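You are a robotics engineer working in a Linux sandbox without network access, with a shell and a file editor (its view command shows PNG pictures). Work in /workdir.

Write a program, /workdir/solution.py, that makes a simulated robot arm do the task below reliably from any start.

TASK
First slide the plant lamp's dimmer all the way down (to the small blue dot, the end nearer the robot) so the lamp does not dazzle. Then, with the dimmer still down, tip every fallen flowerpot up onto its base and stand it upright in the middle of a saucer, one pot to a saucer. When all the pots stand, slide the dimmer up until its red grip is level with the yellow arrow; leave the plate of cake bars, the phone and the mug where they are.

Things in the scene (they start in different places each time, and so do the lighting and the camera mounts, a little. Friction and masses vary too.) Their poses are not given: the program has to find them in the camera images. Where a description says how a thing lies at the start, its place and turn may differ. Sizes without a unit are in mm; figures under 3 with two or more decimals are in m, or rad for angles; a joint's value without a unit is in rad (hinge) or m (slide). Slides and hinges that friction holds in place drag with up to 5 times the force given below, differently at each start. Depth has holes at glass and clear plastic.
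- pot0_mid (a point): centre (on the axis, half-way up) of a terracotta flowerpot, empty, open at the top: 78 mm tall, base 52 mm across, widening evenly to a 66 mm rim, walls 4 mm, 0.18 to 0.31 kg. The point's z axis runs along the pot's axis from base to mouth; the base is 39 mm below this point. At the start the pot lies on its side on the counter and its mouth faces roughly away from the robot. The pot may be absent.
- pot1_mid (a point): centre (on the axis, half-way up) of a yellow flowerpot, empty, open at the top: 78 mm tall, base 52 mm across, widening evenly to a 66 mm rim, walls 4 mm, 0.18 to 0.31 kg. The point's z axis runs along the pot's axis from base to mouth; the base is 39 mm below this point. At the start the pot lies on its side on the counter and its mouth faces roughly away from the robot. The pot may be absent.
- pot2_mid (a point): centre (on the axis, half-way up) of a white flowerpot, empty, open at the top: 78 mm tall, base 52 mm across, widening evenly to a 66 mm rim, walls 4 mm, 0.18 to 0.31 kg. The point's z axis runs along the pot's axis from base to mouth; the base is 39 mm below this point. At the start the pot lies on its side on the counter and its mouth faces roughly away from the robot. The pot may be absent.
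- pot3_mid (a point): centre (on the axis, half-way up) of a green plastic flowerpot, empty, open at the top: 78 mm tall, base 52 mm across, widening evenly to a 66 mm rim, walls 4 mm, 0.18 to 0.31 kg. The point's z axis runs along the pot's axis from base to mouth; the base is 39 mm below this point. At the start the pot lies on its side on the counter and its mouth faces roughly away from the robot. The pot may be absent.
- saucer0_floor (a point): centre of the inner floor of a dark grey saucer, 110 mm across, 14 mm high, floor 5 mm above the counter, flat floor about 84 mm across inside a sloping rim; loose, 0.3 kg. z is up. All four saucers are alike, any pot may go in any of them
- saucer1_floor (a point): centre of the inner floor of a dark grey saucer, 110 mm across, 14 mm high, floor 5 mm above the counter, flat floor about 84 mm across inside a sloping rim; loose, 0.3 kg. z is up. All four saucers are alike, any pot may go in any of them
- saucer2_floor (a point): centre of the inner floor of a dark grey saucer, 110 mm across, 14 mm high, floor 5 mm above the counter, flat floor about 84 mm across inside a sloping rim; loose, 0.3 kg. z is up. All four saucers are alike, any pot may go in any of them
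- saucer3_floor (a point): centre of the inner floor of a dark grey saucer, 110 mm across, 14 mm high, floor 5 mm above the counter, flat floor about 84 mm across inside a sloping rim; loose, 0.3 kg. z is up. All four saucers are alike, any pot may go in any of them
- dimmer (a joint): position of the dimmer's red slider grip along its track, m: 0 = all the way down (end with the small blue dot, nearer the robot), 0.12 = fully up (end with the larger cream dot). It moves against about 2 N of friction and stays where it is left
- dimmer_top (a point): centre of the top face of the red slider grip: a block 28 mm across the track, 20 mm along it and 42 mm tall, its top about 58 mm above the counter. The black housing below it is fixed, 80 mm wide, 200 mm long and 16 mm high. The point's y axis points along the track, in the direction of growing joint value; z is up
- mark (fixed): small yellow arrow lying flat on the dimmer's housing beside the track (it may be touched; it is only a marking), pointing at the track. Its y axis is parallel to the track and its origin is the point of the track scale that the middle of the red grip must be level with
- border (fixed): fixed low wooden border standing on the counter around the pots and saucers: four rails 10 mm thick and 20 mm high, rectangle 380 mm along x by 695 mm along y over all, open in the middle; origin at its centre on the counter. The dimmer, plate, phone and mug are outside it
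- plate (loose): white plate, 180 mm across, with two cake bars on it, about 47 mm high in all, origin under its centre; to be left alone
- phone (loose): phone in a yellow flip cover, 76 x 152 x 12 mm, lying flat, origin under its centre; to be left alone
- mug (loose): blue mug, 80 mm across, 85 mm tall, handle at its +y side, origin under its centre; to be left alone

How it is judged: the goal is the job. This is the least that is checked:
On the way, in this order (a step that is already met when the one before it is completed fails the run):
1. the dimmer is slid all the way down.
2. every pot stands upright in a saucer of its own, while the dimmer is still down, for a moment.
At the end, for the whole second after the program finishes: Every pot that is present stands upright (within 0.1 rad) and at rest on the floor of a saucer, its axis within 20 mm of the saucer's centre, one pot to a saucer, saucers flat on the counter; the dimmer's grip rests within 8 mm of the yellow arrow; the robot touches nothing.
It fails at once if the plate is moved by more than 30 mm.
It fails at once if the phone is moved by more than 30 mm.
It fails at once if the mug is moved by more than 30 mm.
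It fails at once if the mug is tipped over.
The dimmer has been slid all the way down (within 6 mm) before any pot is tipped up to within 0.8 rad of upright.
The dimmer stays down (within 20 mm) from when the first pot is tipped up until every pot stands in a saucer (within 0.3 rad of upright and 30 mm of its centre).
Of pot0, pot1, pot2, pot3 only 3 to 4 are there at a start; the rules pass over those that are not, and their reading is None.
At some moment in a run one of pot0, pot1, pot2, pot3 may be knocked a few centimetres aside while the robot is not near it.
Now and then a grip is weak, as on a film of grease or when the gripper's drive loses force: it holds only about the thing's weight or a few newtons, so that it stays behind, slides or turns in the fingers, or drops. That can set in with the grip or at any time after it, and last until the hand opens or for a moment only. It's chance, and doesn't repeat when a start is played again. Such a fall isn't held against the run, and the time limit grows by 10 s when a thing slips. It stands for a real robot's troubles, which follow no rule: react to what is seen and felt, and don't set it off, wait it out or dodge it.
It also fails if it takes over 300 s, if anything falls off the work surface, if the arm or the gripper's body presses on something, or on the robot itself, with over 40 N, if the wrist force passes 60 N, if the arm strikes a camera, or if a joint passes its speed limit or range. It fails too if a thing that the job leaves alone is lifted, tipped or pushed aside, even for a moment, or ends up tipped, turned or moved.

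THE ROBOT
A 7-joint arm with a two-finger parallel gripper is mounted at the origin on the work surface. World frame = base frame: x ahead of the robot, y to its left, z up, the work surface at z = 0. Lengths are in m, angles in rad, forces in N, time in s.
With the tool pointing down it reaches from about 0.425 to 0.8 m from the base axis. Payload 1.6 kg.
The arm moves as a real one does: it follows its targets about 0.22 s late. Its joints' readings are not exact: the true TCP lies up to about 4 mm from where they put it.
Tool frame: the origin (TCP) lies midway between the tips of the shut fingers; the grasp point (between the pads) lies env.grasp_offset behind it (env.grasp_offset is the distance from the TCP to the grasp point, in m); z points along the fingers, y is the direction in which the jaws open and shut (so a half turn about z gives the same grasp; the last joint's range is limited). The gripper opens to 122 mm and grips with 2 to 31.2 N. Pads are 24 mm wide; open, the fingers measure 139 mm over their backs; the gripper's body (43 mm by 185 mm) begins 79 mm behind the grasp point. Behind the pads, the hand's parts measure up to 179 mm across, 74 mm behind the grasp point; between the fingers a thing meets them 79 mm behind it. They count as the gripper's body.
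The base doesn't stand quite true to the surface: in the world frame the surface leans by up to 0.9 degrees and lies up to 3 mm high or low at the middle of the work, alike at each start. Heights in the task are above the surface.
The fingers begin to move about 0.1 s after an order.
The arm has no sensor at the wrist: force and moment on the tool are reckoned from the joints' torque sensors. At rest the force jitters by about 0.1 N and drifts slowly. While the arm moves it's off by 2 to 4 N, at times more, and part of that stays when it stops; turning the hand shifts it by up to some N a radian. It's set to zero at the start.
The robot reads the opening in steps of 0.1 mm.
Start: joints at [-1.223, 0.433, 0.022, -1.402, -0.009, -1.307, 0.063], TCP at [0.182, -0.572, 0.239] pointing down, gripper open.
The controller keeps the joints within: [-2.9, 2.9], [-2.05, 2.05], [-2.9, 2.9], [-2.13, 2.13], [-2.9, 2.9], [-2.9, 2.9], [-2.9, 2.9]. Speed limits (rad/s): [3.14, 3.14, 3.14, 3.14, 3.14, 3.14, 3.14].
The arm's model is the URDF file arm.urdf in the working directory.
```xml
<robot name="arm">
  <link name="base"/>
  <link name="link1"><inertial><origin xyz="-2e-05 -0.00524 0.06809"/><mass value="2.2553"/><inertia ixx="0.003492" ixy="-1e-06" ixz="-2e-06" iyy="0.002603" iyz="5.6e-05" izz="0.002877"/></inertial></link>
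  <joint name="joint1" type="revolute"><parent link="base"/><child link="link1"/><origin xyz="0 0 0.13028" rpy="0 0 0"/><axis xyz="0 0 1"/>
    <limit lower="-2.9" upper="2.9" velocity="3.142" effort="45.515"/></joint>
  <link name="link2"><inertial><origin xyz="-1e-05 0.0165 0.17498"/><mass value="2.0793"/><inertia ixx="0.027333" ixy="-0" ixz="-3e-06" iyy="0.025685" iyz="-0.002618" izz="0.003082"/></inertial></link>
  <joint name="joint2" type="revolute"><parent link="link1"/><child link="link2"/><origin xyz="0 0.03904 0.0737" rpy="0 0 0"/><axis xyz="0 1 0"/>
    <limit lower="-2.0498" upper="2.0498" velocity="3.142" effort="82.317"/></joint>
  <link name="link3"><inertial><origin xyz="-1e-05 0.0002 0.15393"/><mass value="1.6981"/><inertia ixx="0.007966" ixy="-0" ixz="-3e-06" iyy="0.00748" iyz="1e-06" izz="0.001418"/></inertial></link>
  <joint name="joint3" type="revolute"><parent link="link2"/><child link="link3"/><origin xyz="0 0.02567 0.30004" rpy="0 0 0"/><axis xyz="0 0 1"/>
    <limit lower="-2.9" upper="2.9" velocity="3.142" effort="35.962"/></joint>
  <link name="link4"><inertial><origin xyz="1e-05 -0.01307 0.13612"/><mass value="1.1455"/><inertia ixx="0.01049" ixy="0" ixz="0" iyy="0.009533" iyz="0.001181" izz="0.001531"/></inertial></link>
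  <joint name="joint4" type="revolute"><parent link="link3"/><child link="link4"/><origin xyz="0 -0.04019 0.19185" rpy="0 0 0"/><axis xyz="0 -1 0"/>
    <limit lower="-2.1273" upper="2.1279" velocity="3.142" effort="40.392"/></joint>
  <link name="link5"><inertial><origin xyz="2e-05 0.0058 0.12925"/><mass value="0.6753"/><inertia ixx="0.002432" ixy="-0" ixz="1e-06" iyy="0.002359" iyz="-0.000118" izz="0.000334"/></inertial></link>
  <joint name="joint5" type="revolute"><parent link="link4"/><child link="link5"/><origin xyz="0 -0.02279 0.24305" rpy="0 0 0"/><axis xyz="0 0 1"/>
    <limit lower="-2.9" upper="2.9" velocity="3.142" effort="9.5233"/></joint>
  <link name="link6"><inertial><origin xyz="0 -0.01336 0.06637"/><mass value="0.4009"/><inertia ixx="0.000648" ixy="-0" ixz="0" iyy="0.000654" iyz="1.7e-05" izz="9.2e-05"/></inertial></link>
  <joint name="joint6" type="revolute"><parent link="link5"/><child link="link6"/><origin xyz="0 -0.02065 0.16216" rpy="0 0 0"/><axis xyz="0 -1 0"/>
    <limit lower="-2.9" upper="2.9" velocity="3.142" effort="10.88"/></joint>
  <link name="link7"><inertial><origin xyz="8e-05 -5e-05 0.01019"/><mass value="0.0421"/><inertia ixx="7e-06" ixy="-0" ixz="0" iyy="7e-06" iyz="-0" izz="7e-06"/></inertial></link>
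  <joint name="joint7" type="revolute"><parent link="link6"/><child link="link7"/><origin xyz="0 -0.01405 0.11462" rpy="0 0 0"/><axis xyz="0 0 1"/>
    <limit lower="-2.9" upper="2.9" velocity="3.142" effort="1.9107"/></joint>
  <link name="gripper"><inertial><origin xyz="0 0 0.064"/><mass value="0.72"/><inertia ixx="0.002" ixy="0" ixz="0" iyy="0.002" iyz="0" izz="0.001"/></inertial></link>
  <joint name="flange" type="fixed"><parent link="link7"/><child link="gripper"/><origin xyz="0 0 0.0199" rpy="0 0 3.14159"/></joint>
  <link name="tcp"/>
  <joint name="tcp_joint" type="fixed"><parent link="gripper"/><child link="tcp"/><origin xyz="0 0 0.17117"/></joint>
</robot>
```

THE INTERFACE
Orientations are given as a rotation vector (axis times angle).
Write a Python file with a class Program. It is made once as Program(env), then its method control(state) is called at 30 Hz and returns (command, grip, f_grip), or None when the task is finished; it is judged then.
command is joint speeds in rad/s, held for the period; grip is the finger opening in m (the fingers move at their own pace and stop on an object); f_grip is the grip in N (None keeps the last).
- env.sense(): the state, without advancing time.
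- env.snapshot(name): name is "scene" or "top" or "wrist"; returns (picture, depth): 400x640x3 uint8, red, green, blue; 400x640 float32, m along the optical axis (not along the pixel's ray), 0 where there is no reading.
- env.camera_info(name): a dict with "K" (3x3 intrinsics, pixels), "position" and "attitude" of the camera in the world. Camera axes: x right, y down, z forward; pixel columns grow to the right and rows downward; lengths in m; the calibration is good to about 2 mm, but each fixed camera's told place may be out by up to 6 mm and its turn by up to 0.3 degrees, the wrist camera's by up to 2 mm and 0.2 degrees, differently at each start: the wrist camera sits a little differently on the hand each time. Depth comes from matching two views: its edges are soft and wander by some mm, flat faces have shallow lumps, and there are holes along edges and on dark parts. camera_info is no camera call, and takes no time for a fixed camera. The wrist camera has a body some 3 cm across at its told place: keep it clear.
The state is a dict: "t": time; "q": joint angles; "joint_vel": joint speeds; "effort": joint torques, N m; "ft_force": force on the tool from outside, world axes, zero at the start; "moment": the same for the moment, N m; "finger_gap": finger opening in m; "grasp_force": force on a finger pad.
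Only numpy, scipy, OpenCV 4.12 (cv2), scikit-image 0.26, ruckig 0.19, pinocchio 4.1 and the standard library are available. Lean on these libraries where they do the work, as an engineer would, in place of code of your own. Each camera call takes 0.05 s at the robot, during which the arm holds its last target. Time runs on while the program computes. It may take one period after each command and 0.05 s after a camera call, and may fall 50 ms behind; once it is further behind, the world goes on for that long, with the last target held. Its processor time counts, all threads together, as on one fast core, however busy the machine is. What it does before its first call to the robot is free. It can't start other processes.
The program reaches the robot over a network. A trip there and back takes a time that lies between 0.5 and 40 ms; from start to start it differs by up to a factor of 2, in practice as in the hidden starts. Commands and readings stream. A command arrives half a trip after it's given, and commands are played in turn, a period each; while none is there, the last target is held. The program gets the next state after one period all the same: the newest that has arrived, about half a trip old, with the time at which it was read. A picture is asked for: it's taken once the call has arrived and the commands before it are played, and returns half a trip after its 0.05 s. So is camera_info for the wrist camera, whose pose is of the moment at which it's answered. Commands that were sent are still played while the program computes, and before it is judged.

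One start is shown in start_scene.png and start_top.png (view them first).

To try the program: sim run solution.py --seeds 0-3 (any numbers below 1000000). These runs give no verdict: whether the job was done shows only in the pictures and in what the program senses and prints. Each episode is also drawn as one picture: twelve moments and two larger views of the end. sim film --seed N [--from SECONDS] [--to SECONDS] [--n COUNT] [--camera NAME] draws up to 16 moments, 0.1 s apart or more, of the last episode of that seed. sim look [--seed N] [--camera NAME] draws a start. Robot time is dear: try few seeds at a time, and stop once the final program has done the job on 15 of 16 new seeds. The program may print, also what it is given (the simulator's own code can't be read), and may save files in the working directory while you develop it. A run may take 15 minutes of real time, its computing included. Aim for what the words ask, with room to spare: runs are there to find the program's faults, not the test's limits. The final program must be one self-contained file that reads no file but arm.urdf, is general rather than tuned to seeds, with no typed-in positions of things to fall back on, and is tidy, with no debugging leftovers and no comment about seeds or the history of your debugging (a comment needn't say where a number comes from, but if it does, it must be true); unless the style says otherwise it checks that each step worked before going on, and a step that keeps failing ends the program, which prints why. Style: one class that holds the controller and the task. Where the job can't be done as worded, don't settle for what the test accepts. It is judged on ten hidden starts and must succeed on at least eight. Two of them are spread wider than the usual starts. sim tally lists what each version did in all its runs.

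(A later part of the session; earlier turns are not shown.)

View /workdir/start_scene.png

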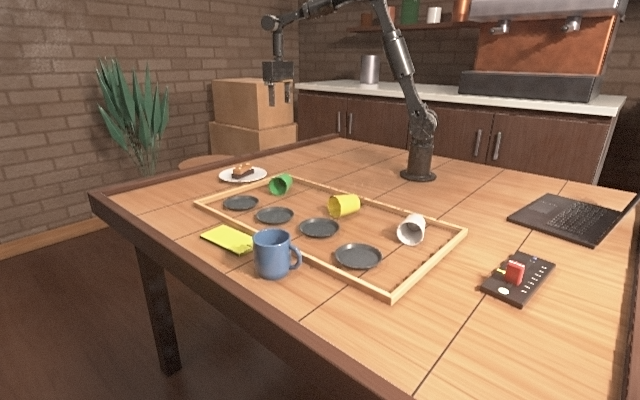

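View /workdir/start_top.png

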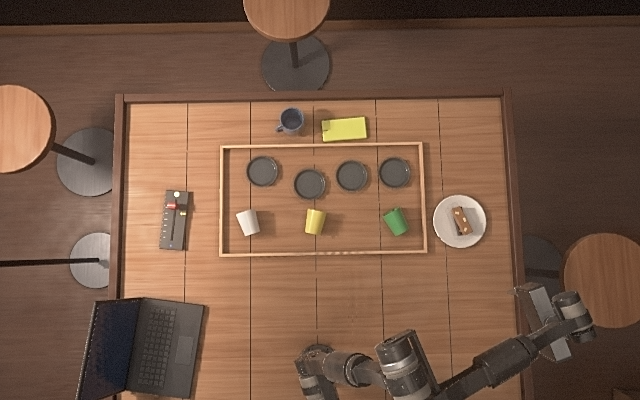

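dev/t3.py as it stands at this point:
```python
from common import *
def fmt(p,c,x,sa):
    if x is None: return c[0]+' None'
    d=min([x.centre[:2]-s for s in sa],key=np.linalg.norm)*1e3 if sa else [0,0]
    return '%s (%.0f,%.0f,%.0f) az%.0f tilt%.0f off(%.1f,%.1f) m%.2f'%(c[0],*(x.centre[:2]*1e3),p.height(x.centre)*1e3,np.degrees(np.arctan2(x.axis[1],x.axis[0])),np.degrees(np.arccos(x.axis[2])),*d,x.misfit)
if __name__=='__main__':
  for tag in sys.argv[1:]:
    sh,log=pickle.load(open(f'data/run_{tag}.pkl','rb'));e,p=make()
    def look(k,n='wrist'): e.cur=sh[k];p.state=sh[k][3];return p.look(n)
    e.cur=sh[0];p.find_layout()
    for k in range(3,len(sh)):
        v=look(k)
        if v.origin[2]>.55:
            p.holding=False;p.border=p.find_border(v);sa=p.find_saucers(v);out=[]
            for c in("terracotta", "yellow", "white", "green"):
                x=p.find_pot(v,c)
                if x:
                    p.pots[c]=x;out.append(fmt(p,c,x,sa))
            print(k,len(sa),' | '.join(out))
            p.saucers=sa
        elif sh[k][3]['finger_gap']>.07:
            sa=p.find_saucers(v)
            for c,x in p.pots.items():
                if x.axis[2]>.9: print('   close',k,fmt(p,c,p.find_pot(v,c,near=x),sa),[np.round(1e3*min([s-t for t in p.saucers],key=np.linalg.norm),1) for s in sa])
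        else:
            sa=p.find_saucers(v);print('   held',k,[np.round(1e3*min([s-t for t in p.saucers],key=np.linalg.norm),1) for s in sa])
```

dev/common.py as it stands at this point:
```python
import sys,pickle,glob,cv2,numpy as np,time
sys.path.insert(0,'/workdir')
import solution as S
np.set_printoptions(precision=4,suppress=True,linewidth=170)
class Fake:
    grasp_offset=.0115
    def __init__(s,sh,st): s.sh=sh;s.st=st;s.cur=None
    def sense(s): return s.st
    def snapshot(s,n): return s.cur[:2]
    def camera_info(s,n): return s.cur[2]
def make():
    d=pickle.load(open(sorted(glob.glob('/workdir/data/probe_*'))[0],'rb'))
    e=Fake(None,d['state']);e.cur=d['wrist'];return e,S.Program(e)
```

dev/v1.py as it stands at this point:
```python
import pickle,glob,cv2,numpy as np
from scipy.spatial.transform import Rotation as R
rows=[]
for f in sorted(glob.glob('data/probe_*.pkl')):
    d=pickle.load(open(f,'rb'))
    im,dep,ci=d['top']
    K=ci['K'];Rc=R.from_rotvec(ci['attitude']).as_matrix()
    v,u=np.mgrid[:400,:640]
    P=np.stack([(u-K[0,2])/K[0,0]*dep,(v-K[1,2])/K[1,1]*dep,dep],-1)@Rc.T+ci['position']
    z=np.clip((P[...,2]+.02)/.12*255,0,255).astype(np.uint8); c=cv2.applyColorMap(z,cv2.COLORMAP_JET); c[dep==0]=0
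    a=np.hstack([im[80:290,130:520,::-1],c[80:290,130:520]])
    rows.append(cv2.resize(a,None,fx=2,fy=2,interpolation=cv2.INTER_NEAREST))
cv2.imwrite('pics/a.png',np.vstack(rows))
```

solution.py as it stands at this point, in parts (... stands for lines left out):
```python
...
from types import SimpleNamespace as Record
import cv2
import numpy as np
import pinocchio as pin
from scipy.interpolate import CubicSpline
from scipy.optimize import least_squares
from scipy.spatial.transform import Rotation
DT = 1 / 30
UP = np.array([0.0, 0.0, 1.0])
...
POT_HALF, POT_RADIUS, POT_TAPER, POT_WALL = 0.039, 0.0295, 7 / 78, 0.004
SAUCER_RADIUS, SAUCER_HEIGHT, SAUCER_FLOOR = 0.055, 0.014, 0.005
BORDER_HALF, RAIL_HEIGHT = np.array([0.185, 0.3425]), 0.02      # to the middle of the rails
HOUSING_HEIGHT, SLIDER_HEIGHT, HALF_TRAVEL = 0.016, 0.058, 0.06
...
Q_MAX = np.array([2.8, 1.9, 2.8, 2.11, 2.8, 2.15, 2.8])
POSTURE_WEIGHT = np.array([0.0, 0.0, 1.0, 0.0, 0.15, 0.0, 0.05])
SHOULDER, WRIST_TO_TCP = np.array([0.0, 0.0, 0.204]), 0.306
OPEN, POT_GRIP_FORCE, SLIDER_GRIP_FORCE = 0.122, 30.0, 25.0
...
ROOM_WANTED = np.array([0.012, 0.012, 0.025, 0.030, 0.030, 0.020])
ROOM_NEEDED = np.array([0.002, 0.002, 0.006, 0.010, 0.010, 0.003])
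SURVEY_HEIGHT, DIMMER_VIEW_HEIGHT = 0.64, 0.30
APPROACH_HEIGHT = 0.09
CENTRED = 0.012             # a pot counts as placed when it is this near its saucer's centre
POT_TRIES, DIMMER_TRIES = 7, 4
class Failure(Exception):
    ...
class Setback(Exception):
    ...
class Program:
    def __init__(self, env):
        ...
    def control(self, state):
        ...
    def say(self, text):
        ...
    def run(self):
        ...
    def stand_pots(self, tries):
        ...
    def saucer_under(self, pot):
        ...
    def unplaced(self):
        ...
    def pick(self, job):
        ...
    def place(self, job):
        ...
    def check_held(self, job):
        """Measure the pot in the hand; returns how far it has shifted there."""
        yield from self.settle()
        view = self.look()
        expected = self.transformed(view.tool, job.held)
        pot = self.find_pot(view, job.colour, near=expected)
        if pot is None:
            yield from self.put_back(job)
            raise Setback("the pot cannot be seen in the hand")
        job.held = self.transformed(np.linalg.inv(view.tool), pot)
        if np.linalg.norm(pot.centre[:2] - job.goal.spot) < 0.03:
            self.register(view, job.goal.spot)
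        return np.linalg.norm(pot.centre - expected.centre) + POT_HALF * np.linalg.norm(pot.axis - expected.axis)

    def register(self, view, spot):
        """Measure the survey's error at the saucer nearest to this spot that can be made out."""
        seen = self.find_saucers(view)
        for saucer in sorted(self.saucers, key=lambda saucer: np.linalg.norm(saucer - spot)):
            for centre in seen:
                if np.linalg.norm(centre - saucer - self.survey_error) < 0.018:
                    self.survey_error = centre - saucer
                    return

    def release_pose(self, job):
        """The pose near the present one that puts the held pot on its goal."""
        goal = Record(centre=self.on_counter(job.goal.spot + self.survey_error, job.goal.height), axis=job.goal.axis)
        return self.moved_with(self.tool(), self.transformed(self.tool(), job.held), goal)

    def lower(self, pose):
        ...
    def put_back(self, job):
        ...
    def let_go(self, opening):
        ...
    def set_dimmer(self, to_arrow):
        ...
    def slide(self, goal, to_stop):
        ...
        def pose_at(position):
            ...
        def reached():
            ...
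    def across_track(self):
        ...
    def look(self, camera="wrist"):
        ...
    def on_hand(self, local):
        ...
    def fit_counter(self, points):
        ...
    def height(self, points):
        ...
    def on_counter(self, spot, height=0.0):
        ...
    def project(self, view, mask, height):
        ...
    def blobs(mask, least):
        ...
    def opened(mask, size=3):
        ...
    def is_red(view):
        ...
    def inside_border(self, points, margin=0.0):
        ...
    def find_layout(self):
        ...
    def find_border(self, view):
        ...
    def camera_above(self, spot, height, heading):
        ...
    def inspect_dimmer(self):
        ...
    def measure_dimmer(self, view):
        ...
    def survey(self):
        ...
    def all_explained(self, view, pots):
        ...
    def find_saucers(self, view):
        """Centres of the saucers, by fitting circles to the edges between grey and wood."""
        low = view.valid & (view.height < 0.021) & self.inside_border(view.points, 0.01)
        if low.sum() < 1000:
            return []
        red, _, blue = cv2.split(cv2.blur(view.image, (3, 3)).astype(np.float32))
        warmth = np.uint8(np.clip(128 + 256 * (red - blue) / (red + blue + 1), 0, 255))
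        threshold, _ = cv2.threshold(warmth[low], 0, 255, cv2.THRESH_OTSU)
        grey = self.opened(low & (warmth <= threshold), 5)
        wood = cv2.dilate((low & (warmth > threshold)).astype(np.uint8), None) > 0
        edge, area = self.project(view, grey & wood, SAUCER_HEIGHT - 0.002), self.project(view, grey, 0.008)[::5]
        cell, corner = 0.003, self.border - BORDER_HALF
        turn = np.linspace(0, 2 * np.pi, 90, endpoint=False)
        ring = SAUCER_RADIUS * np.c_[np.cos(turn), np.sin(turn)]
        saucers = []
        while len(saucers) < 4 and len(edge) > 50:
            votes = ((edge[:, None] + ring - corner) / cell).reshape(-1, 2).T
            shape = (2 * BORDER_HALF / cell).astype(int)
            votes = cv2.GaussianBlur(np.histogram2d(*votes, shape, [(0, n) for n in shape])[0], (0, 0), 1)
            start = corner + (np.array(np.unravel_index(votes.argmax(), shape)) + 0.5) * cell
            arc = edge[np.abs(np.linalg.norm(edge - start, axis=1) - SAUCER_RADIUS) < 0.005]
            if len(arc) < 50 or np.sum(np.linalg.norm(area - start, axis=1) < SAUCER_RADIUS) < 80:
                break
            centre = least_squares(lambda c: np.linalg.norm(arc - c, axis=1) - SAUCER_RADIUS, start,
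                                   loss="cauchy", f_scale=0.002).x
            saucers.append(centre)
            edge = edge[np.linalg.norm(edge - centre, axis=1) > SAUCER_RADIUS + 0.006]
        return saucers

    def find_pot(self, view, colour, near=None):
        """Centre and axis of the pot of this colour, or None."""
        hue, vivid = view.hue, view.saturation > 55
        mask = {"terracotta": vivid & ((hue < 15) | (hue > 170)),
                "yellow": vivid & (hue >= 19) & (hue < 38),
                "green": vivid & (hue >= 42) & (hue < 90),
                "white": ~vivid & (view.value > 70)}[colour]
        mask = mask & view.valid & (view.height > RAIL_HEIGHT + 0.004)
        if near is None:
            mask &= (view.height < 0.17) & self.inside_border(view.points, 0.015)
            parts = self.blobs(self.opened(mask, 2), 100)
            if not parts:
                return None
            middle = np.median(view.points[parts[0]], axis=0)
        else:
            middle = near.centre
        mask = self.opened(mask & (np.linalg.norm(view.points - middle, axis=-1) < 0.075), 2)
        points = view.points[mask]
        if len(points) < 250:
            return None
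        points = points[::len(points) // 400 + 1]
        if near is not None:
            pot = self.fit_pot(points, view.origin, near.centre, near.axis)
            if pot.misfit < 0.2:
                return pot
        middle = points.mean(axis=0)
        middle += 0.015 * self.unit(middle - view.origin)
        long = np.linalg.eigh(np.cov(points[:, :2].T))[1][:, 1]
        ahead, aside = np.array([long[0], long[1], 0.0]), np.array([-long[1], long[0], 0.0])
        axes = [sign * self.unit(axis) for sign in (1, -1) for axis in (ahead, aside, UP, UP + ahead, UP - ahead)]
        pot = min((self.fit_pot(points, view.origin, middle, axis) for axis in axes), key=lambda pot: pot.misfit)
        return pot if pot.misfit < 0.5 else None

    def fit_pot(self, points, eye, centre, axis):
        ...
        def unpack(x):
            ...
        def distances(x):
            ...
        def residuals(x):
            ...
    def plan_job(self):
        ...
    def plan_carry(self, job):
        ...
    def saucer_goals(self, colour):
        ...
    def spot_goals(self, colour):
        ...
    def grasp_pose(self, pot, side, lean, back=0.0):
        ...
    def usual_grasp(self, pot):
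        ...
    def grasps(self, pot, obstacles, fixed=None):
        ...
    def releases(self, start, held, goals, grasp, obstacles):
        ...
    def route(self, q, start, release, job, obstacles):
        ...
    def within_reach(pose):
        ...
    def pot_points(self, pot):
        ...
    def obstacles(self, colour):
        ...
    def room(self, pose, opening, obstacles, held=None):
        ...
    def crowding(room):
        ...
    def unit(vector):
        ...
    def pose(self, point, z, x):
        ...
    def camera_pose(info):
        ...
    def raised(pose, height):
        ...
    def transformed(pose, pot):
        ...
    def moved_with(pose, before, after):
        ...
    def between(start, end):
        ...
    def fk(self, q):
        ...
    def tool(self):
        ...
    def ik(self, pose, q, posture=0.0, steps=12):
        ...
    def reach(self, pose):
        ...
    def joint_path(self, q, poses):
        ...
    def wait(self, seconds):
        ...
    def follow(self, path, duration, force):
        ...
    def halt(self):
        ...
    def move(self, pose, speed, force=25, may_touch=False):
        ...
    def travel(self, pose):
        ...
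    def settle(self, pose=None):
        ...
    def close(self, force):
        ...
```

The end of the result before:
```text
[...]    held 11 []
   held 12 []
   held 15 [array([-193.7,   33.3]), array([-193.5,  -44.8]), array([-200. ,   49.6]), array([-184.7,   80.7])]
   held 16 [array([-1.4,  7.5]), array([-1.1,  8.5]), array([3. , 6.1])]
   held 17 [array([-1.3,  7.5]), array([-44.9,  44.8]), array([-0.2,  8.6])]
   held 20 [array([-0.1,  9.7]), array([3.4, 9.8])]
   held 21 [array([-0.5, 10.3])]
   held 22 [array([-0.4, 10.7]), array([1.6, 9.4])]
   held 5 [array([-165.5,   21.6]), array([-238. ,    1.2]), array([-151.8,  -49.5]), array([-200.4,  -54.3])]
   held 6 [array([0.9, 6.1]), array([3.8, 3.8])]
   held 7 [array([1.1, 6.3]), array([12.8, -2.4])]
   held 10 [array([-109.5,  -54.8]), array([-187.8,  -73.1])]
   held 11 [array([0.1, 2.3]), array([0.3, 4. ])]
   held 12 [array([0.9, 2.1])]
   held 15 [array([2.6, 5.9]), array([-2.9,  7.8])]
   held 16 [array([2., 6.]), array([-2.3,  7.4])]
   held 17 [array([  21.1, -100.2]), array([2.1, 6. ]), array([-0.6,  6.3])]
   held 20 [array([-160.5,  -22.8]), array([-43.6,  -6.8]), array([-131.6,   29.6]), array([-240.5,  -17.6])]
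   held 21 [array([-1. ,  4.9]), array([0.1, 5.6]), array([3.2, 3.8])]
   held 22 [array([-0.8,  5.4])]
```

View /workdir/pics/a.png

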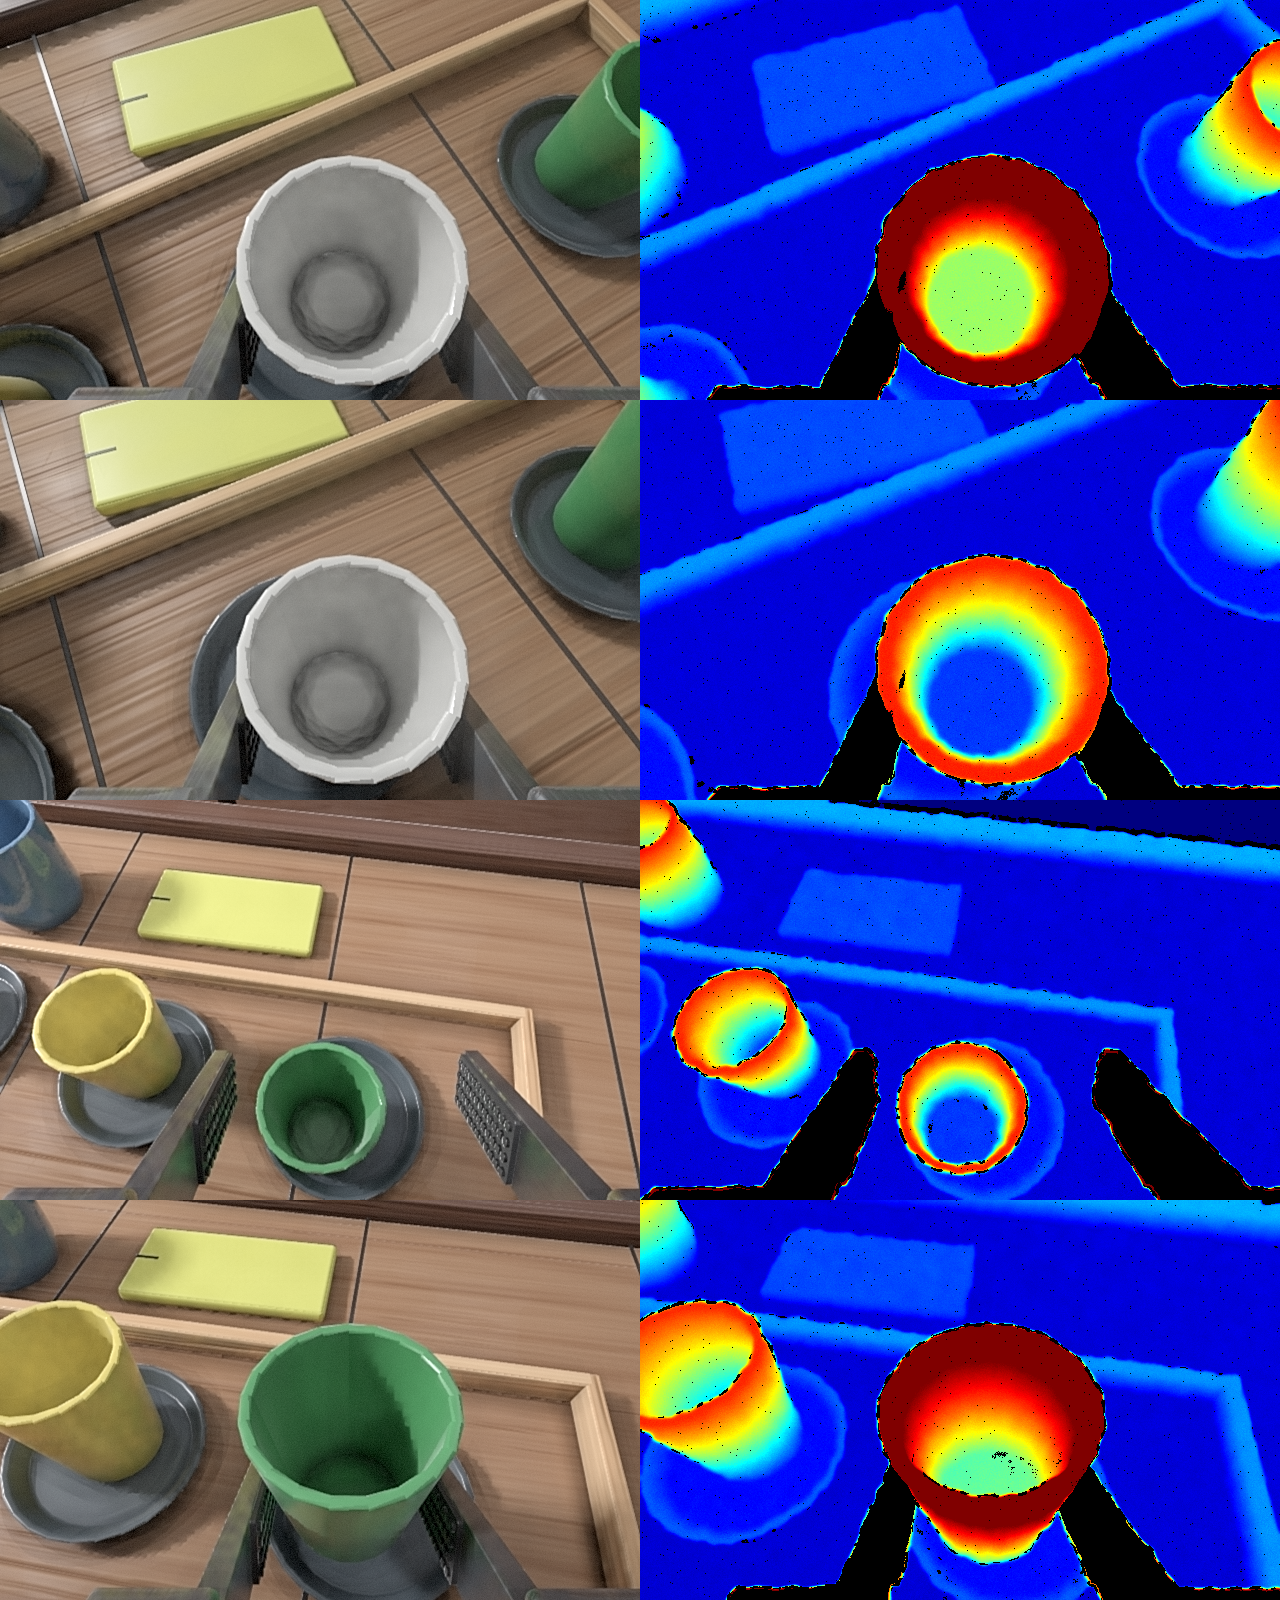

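```bash
cd /workdir; python - <<'E'
s=open('solution.py').read()
a=s.index("        saucers = []\n        while len(saucers) < 4");b=s.index("    def find_pot")
s=s[:a]+'''        shape = (2 * BORDER_HALF / cell).astype(int)
        saucers = []
        for _ in range(6):
            if len(edge) < 50 or len(saucers) == 4:
                break
            votes = ((edge[:, None] + ring - corner) / cell).reshape(-1, 2).T
            votes = cv2.GaussianBlur(np.histogram2d(*votes, shape, [(0, n) for n in shape])[0], (0, 0), 1)
            centre = corner + (np.array(np.unravel_index(votes.argmax(), shape)) + 0.5) * cell
            on_arc = np.abs(np.linalg.norm(edge - centre, axis=1) - SAUCER_RADIUS) < 0.005
            arc, edge = edge[on_arc], edge[~on_arc]
            sectors = np.histogram(np.arctan2(*(arc - centre).T), 36, (-np.pi, np.pi))[0]
            filled = np.sum(np.linalg.norm(area - centre, axis=1) < SAUCER_RADIUS) > 80
            apart = all(np.linalg.norm(centre - saucer) > 1.7 * SAUCER_RADIUS for saucer in saucers)
            if np.sum(sectors > 2) >= 12 and filled and apart:
                saucers.append(least_squares(lambda c: np.linalg.norm(arc - c, axis=1) - SAUCER_RADIUS, centre,
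                                             loss="cauchy", f_scale=0.002).x)
        return saucers

'''+s[b:]
s=s.replace("threshold, _ = cv2.threshold(warmth[low], 0, 255, cv2.THRESH_OTSU)","threshold = min(cv2.threshold(warmth[low], 0, 255, cv2.THRESH_OTSU)[0], np.percentile(warmth[low], 75) - 25)")
a=s.index("    def register");b=s.index("    def release_pose")
s=s[:a]+'''    def register(self, view):
        """Measure the survey's error on the saucers that show in a view from close by."""
        errors = [seen - saucer for seen in self.find_saucers(view) for saucer in self.saucers
                  if np.linalg.norm(seen - saucer - self.survey_error) < 0.016]
        if errors:
            self.survey_error = np.median(errors, axis=0)

'''+s[b:]
s=s.replace('''        if np.linalg.norm(pot.centre[:2] - job.goal.spot) < 0.03:
            self.register(view, job.goal.spot)
''','''        if np.linalg.norm(pot.centre[:2] - job.goal.spot) < 0.03:
            self.register(view)
''')
open('solution.py','w').write(s)
E
OMP_NUM_THREADS=1 python dev/t3.py 226589180 226589188 226589294 226362488| grep -v close | cut -c1-100
cat > dev/plan.py <<'E'
from common import *
from multiprocessing import Pool
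Rec=S.Record
COL=("terracotta","yellow","white","green")
def lying(xy,az,z=0): return Rec(centre=np.r_[xy,.0294+z],axis=np.array([np.cos(az)*.996,np.sin(az)*.996,.0894]))
def scene(seed,mode):
    r=np.random.default_rng(seed);e,p=make()
    e.cur=pickle.load(open(sorted(glob.glob('data/probe_*'))[seed%4],'rb'))['top'];p.find_layout();p.plane[:]=0
    sh=r.uniform(-.025,.025,2);p.border=p.border+sh;p.surroundings[:,:2]+=sh;b=p.border
    while 1:
        p.saucers=[b+(r.uniform(.045,.12),y+r.uniform(-.025,.025)) for y in(-.24,-.08,.08,.24)]
        if min(np.linalg.norm(p.saucers[i]-p.saucers[i+1]) for i in range(3))>.115:break
    def free(x,others,gap):
        P=p.pot_points(x)
        return p.inside_border(P[P[:,2]<.022],-.005).all() and all(np.linalg.norm(P[:,None]-p.pot_points(o),axis=2).min()>gap for o in others)
    def offs(x): return min(np.linalg.norm(p.pot_points(x)[:,:2]-s,axis=1).min() for s in p.saucers)>.055
    for c,y in zip(COL,(-.24,-.08,.08,.24)):
        for i in range(999):
            x=lying(b+(r.uniform(-.12,-.05),y+r.uniform(-.04,.04)),r.uniform(-.75,.75))
            if free(x,p.pots.values(),.025) and offs(x):break
        p.pots[c]=x
    kind=''
    if mode:
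        order=r.permutation(4);n=r.integers(0,4)
        for i in order[:n]: p.pots[COL[i]]=Rec(centre=np.r_[p.saucers[i],.044],axis=S.UP.copy())
        c=COL[order[3]];del p.pots[c];kind=r.choice(['lie','lie','lie','onsaucer','up','inv'])
        while 1:
            xy=b+r.uniform(-1,1,2)*(.16,.32)
            if kind=='lie':x=lying(xy,r.uniform(-np.pi,np.pi))
            elif kind=='onsaucer':x=lying(p.saucers[order[3]]+r.uniform(-.015,.015,2),r.uniform(-np.pi,np.pi),.007)
            else:x=Rec(centre=np.r_[xy,.039],axis=S.UP*(1 if kind=='up' else -1))
            if free(x,p.pots.values(),.004) and (kind=='onsaucer' or offs(x)):break
        p.pots[c]=x;kind+=' %s az%.0f n%d'%(x.centre[:2]-b,np.degrees(np.arctan2(x.axis[1],x.axis[0])),n)
    return p,kind
def one(a):
    p,kind=scene(*a);n0=len(p.unplaced());n=0;t=time.time();worst=0
    try:
        while p.unplaced():
            n+=1
            if n>n0+4:return a,'LOOP',kind,n-n0,0,0
            j=p.plan_job();worst=max(worst,j.grasp.cost)
            ab=p.raised(j.pose,S.APPROACH_HEIGHT);p.q=p.joint_path(p.reach(ab),[ab,j.pose,p.raised(j.pose,.03)])[-1]
            rt=p.plan_carry(j)
            if rt is None:return a,'NOCARRY',kind,n-n0,0,0
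            p.pots[j.colour]=p.transformed(rt[-1],j.held)
    except S.Failure as f: return a,'FAIL '+str(f),kind,n-n0,time.time()-t,0
    return a,'ok',kind,n-n0,time.time()-t,worst
if __name__=='__main__':
    mode,N=int(sys.argv[1]),int(sys.argv[2])
    res=Pool(4).map(one,[(i,mode) for i in range(N)],1)
    for x in res:
        if x[1]!='ok' or x[4]>12: print(x)
    print(sum(x[1]=='ok' for x in res),N,'extra',np.bincount([max(x[3],0) for x in res if x[1]=='ok']),'time',np.percentile([x[4] for x in res],[50,90,100]),'cost',np.percentile([x[5] for x in res],[50,90,100]))
E
export OMP_NUM_THREADS=1 OPENBLAS_NUM_THREADS=1; python dev/plan.py 0 100; python dev/plan.py 1 200
```

```text
3 4 t (438,170,28) az6 tilt85 off(-173.7,-49.4) m0.12 | y (487,46,28) az24 tilt86 off(-153.1,-19.2) 
   held 5 []
   held 6 []
   held 7 []
8 4 t (438,170,29) az6 tilt86 off(-174.3,-49.8) m0.11 | y (486,47,28) az22 tilt85 off(-154.2,-18.9) 
   held 10 []
   held 11 [array([-2.2,  4.5])]
   held 12 [array([-2.1,  4.8])]
13 4 t (438,170,29) az6 tilt86 off(-173.9,-50.2) m0.13 | y (643,66,46) az69 tilt4 off(0.2,-0.2) m0.1
   held 15 []
   held 16 [array([-4.7,  2.2])]
   held 17 [array([-3.9,  2.1])]
18 4 t (616,222,45) az110 tilt1 off(2.7,0.5) m0.17 | y (642,67,45) az29 tilt3 off(-0.1,-0.1) m0.16 |
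   held 20 []
   held 21 [array([1.5, 5.3])]
   held 22 [array([1.8, 5.2]), array([2.5, 5.4])]
23 4 t (616,221,45) az109 tilt2 off(2.6,-0.2) m0.22 | y (643,67,45) az29 tilt1 off(0.8,0.4) m0.14 | 
   held 25 [array([-2.1,  5.1])]
   held 26 [array([-2.4,  4.2])]
   held 27 [array([-2.9,  4.7])]
28 4 t (616,221,45) az45 tilt2 off(1.7,-0.0) m0.18 | y (643,66,45) az49 tilt3 off(1.2,0.1) m0.19 | w
31 4 t (616,220,46) az115 tilt4 off(2.6,-0.5) m0.19 | y (643,66,45) az80 tilt2 off(1.4,0.0) m0.18 | 
3 4 y (439,-119,28) az17 tilt85 off(-207.2,-16.7) m0.11 | w (481,53,28) az10 tilt85 off(-181.2,1.9) 
   held 5 []
   held 6 [array([-1.8,  6.3])]
   held 7 []
8 4 y (440,-119,28) az16 tilt86 off(-207.2,-17.0) m0.13 | w (667,54,45) az42 tilt3 off(3.1,1.5) m0.2
   held 10 []
   held 11 []
   held 12 []
13 4 y (439,-119,28) az17 tilt86 off(-207.6,-17.8) m0.15 | w (666,54,45) az57 tilt2 off(2.4,1.4) m0.
   held 15 []
   held 16 [array([-1.4,  7.5])]
   held 17 [array([-1.3,  7.5])]
18 4 y (651,-103,47) az56 tilt6 off(1.2,0.0) m0.27 | w (667,53,45) az73 tilt2 off(3.3,0.8) m0.21 | g
   held 20 [array([-0.1,  9.7])]
   held 21 [array([-0.5, 10.3])]
   held 22 [array([-0.4, 10.7])]
23 4 y (652,-103,46) az65 tilt4 off(2.2,-0.6) m0.23 | w (667,53,45) az44 tilt2 off(2.9,1.2) m0.18 | 
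26 4 y (650,-102,46) az12 tilt5 off(0.6,-0.1) m0.27 | w (666,54,44) az-20 tilt2 off(2.3,2.4) m0.20 |
3 4 t (459,-189,28) az-1 tilt84 off(-145.4,68.3) m0.15 | w (449,204,28) az25 tilt85 off(-169.4,-24.2
   held 5 []
   held 6 [array([0.9, 6.1])]
   held 7 [array([1.1, 6.3])]
8 4 t (607,-259,46) az-3 tilt5 off(0.6,0.1) m0.28 | w (450,204,29) az25 tilt86 off(-168.9,-24.1) m0.
   held 10 []
   held 11 []
   held 12 []
13 4 t (569,-252,47) az-19 tilt7 off(-21.3,5.6) m0.25 | w (625,231,46) az93 tilt4 off(5.5,1.5) m0.19
   held 15 [array([2.6, 5.9]), array([-2.9,  7.8])]
   held 16 [array([2., 6.])]
   held 17 []
18 4 t (587,-257,47) az30 tilt5 off(-0.3,-1.4) m0.34 | w (625,232,46) az92 tilt4 off(5.6,1.8) m0.15 
   held 20 []
   held 21 [array([-1. ,  4.9])]
   held 22 []
23 4 t (586,-257,46) az-4 tilt3 off(-1.1,-1.1) m0.34 | w (624,233,45) az35 tilt2 off(4.3,2.8) m0.23 
26 4 t (588,-256,46) az-115 tilt4 off(0.7,-0.3) m0.33 | w (622,232,46) az33 tilt4 off(3.2,2.1) m0.21
3 4 t (459,-189,28) az-1 tilt84 off(-145.4,68.3) m0.15 | w (449,204,28) az25 tilt85 off(-169.4,-24.2
   held 5 []
   held 6 [array([0.9, 6.2])]
   held 7 [array([1.2, 6.3])]
8 4 t (602,-263,47) az-2 tilt7 off(-3.8,-3.1) m0.29 | w (448,204,28) az24 tilt85 off(-170.4,-24.3) m
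   held 10 []
   held 11 []
   held 12 []
13 4 t (605,-266,46) az-37 tilt4 off(-0.8,-6.5) m0.25 | w (447,203,28) az23 tilt84 off(-171.3,-25.3)
15 4 t (570,-256,47) az18 tilt6 off(-19.7,2.3) m0.32 | w (449,204,29) az22 tilt86 off(-169.5,-24.6) 
   held 17 [array([0.2, 8.2])]
   held 18 []
   held 19 []
20 4 t (582,-266,47) az-71 tilt5 off(-5.2,-8.8) m0.31 | w (448,203,29) az24 tilt85 off(-170.9,-25.1)
22 4 t (582,-267,46) az-63 tilt3 off(-4.7,-8.9) m0.30 | w (446,203,28) az22 tilt85 off(-172.4,-25.4)
24 4 t (582,-266,46) az-62 tilt4 off(-6.1,-8.9) m0.30 | w (449,204,29) az22 tilt86 off(-169.3,-24.3)
26 4 t (583,-266,47) az-90 tilt6 off(-4.7,-8.5) m0.29 | w (449,204,28) az23 tilt85 off(-170.1,-23.8)
100 100 extra [100] time [1.1028 1.1935 1.2782] cost [0.0471 0.123  0.2972]
((1, 1), 'FAIL no way is found to grip the white pot', 'inv [-0.0714 -0.2172] az-180 n2', 0, 0.612015962600708, 0)
((6, 1), 'FAIL no way is found to grip the green pot', 'inv [-0.0193  0.0556] az-180 n1', 0, 0.9058632850646973, 0)
((8, 1), 'FAIL no way is found to grip the white pot', 'inv [-0.0341  0.0747] az-180 n1', 0, 0.826716423034668, 0)
((11, 1), 'FAIL no way is found to grip the white pot', 'inv [-0.0847  0.1934] az-180 n1', 0, 0.7814962863922119, 0)
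((15, 1), 'FAIL no way is found to grip the green pot', 'inv [-0.0805  0.1921] az-180 n1', 0, 0.7595193386077881, 0)
((16, 1), 'FAIL no way is found to grip the terracotta pot', 'inv [-0.1355  0.1471] az-180 n3', 0, 0.33101511001586914, 0)
((21, 1), 'FAIL no way is found to grip the yellow pot', 'inv [-0.0089  0.1672] az-180 n0', 0, 1.3693492412567139, 0)
((22, 1), 'FAIL no way is found to grip the green pot', 'inv [-0.1249  0.1309] az-180 n2', 0, 0.5258653163909912, 0)
((23, 1), 'FAIL no way is found to grip the yellow pot', 'inv [-0.0162  0.116 ] az-180 n0', 0, 1.3877511024475098, 0)
((24, 1), 'FAIL no way is found to grip the white pot', 'inv [0.069  0.1491] az-180 n1', 0, 0.9762320518493652, 0)
((36, 1), 'FAIL no way is found to grip the white pot', 'inv [-0.024  -0.2142] az-180 n1', 0, 0.8970284461975098, 0)
((38, 1), 'FAIL no way is found to grip the white pot', 'lie [-0.1279  0.0289] az150 n1', 0, 0.5670320987701416, 0)
((41, 1), 'FAIL no way is found to grip the white pot', 'inv [ 0.127  -0.1741] az-180 n0', 0, 1.4910790920257568, 0)
((44, 1), 'FAIL no way is found to grip the white pot', 'inv [-0.0715  0.1174] az-180 n2', 0, 0.5345888137817383, 0)
((47, 1), 'FAIL no way is found to grip the yellow pot', 'inv [0.1424 0.1412] az-180 n3', 0, 0.5114860534667969, 0)
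((49, 1), 'FAIL no way is found to grip the green pot', 'inv [-0.1036  0.1701] az-180 n1', 0, 0.8244326114654541, 0)
((51, 1), 'FAIL no way is found to grip the green pot', 'inv [-0.1056 -0.009 ] az-180 n0', 0, 1.3085148334503174, 0)
((56, 1), 'FAIL no way is found to grip the green pot', 'inv [-0.0368 -0.1959] az-180 n0', 0, 1.337099552154541, 0)
((60, 1), 'FAIL no way is found to grip the yellow pot', 'inv [-0.1383 -0.1972] az-180 n0', 0, 1.2983355522155762, 0)
((62, 1), 'FAIL no way is found to grip the white pot', 'inv [-0.0199 -0.198 ] az-180 n0', 0, 1.362121820449829, 0)
((71, 1), 'FAIL no way is found to grip the green pot', 'inv [-0.0964  0.2887] az-180 n0', 0, 1.2514946460723877, 0)
((73, 1), 'FAIL no way is found to grip the green pot', 'inv [0.1395 0.0271] az-180 n0', 0, 1.4511895179748535, 0)
((76, 1), 'FAIL no way is found to grip the white pot', 'inv [-0.1032 -0.0212] az-180 n3', 0, 0.32636094093322754, 0)
((79, 1), 'FAIL no way is found to grip the terracotta pot', 'inv [-0.0432  0.2007] az-180 n3', 0, 0.4062073230743408, 0)
((81, 1), 'FAIL no way is found to grip the terracotta pot', 'inv [-0.0909  0.1629] az-180 n3', 0, 0.3450462818145752, 0)
((87, 1), 'FAIL no way is found to grip the terracotta pot', 'inv [-0.1372 -0.2978] az-180 n0', 0, 1.2579975128173828, 0)
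((88, 1), 'FAIL no way is found to grip the green pot', 'inv [-0.1357  0.0537] az-180 n3', 0, 0.32133007049560547, 0)
((93, 1), 'FAIL no way is found to grip the green pot', 'inv [-0.1106 -0.0623] az-180 n3', 0, 0.34016942977905273, 0)
((104, 1), 'FAIL no way is found to grip the terracotta pot', 'inv [-0.0122  0.137 ] az-180 n0', 0, 1.3512482643127441, 0)
((109, 1), 'FAIL no way is found to grip the white pot', 'up [-0.1374 -0.141 ] az0 n3', 0, 0.6858558654785156, 0)
((111, 1), 'FAIL no way is found to grip the white pot', 'inv [-0.1245 -0.1772] az-180 n2', 0, 0.5364909172058105, 0)
((113, 1), 'FAIL no way is found to grip the green pot', 'up [-0.1305 -0.0061] az0 n3', 0, 0.6533491611480713, 0)
((116, 1), 'FAIL no way is found to grip the green pot', 'inv [-0.0119 -0.1494] az-180 n3', 0, 0.424957275390625, 0)
((134, 1), 'FAIL no way is found to grip the yellow pot', 'inv [-0.0348  0.2758] az-180 n0', 0, 1.7130539417266846, 0)
((142, 1), 'FAIL no way is found to grip the terracotta pot', 'inv [0.01   0.1563] az-180 n3', 0, 0.4778177738189697, 0)
((147, 1), 'FAIL no way is found to grip the white pot', 'inv [ 0.0066 -0.0506] az-180 n3', 0, 0.4150254726409912, 0)
((151, 1), 'FAIL no way is found to grip the terracotta pot', 'inv [-0.0649  0.2825] az-180 n3', 0, 0.39847469329833984, 0)
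((156, 1), 'FAIL no way is found to grip the yellow pot', 'inv [-0.103  -0.0421] az-180 n3', 0, 0.32455015182495117, 0)
((161, 1), 'FAIL no way is found to grip the terracotta pot', 'inv [-0.0369  0.0354] az-180 n3', 0, 0.35312771797180176, 0)
((164, 1), 'FAIL no way is found to grip the yellow pot', 'inv [0.1373 0.1555] az-180 n1', 0, 0.9758737087249756, 0)
((166, 1), 'FAIL no way is found to grip the yellow pot', 'inv [-0.0747  0.1515] az-180 n1', 0, 0.8216440677642822, 0)
((172, 1), 'FAIL no way is found to grip the green pot', 'up [-0.1333 -0.0013] az0 n2', 0, 0.9508218765258789, 0)
((178, 1), 'FAIL no way is found to grip the white pot', 'up [-0.1307  0.0674] az0 n1', 0, 1.493640661239624, 0)
((179, 1), 'FAIL no way is found to grip the white pot', 'inv [-0.1206  0.1164] az-180 n2', 0, 0.5354704856872559, 0)
((187, 1), 'FAIL no way is found to grip the yellow pot', 'lie [-0.1192 -0.089 ] az-172 n2', 0, 0.3388659954071045, 0)
((188, 1), 'FAIL no way is found to grip the terracotta pot', 'inv [-0.1284  0.3012] az-180 n1', 0, 0.8486373424530029, 0)
((191, 1), 'FAIL no way is found to grip the white pot', 'inv [-0.0576  0.004 ] az-180 n0', 0, 1.5328059196472168, 0)
((192, 1), 'FAIL no way is found to grip the yellow pot', 'inv [ 0.0003 -0.0177] az-180 n2', 0, 0.6317155361175537, 0)
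((194, 1), 'FAIL no way is found to grip the terracotta pot', 'inv [0.0153 0.2325] az-180 n3', 0, 0.45716142654418945, 0)
((195, 1), 'FAIL no way is found to grip the yellow pot', 'inv [-0.0407 -0.2766] az-180 n3', 0, 0.3994174003601074, 0)
((197, 1), 'FAIL no way is found to grip the yellow pot', 'inv [-0.071   0.2446] az-180 n3', 0, 0.43501710891723633, 0)
149 200 extra [124  25] time [0.5556 1.1936 1.7131] cost [0.0786 0.4749 1.6556]
```

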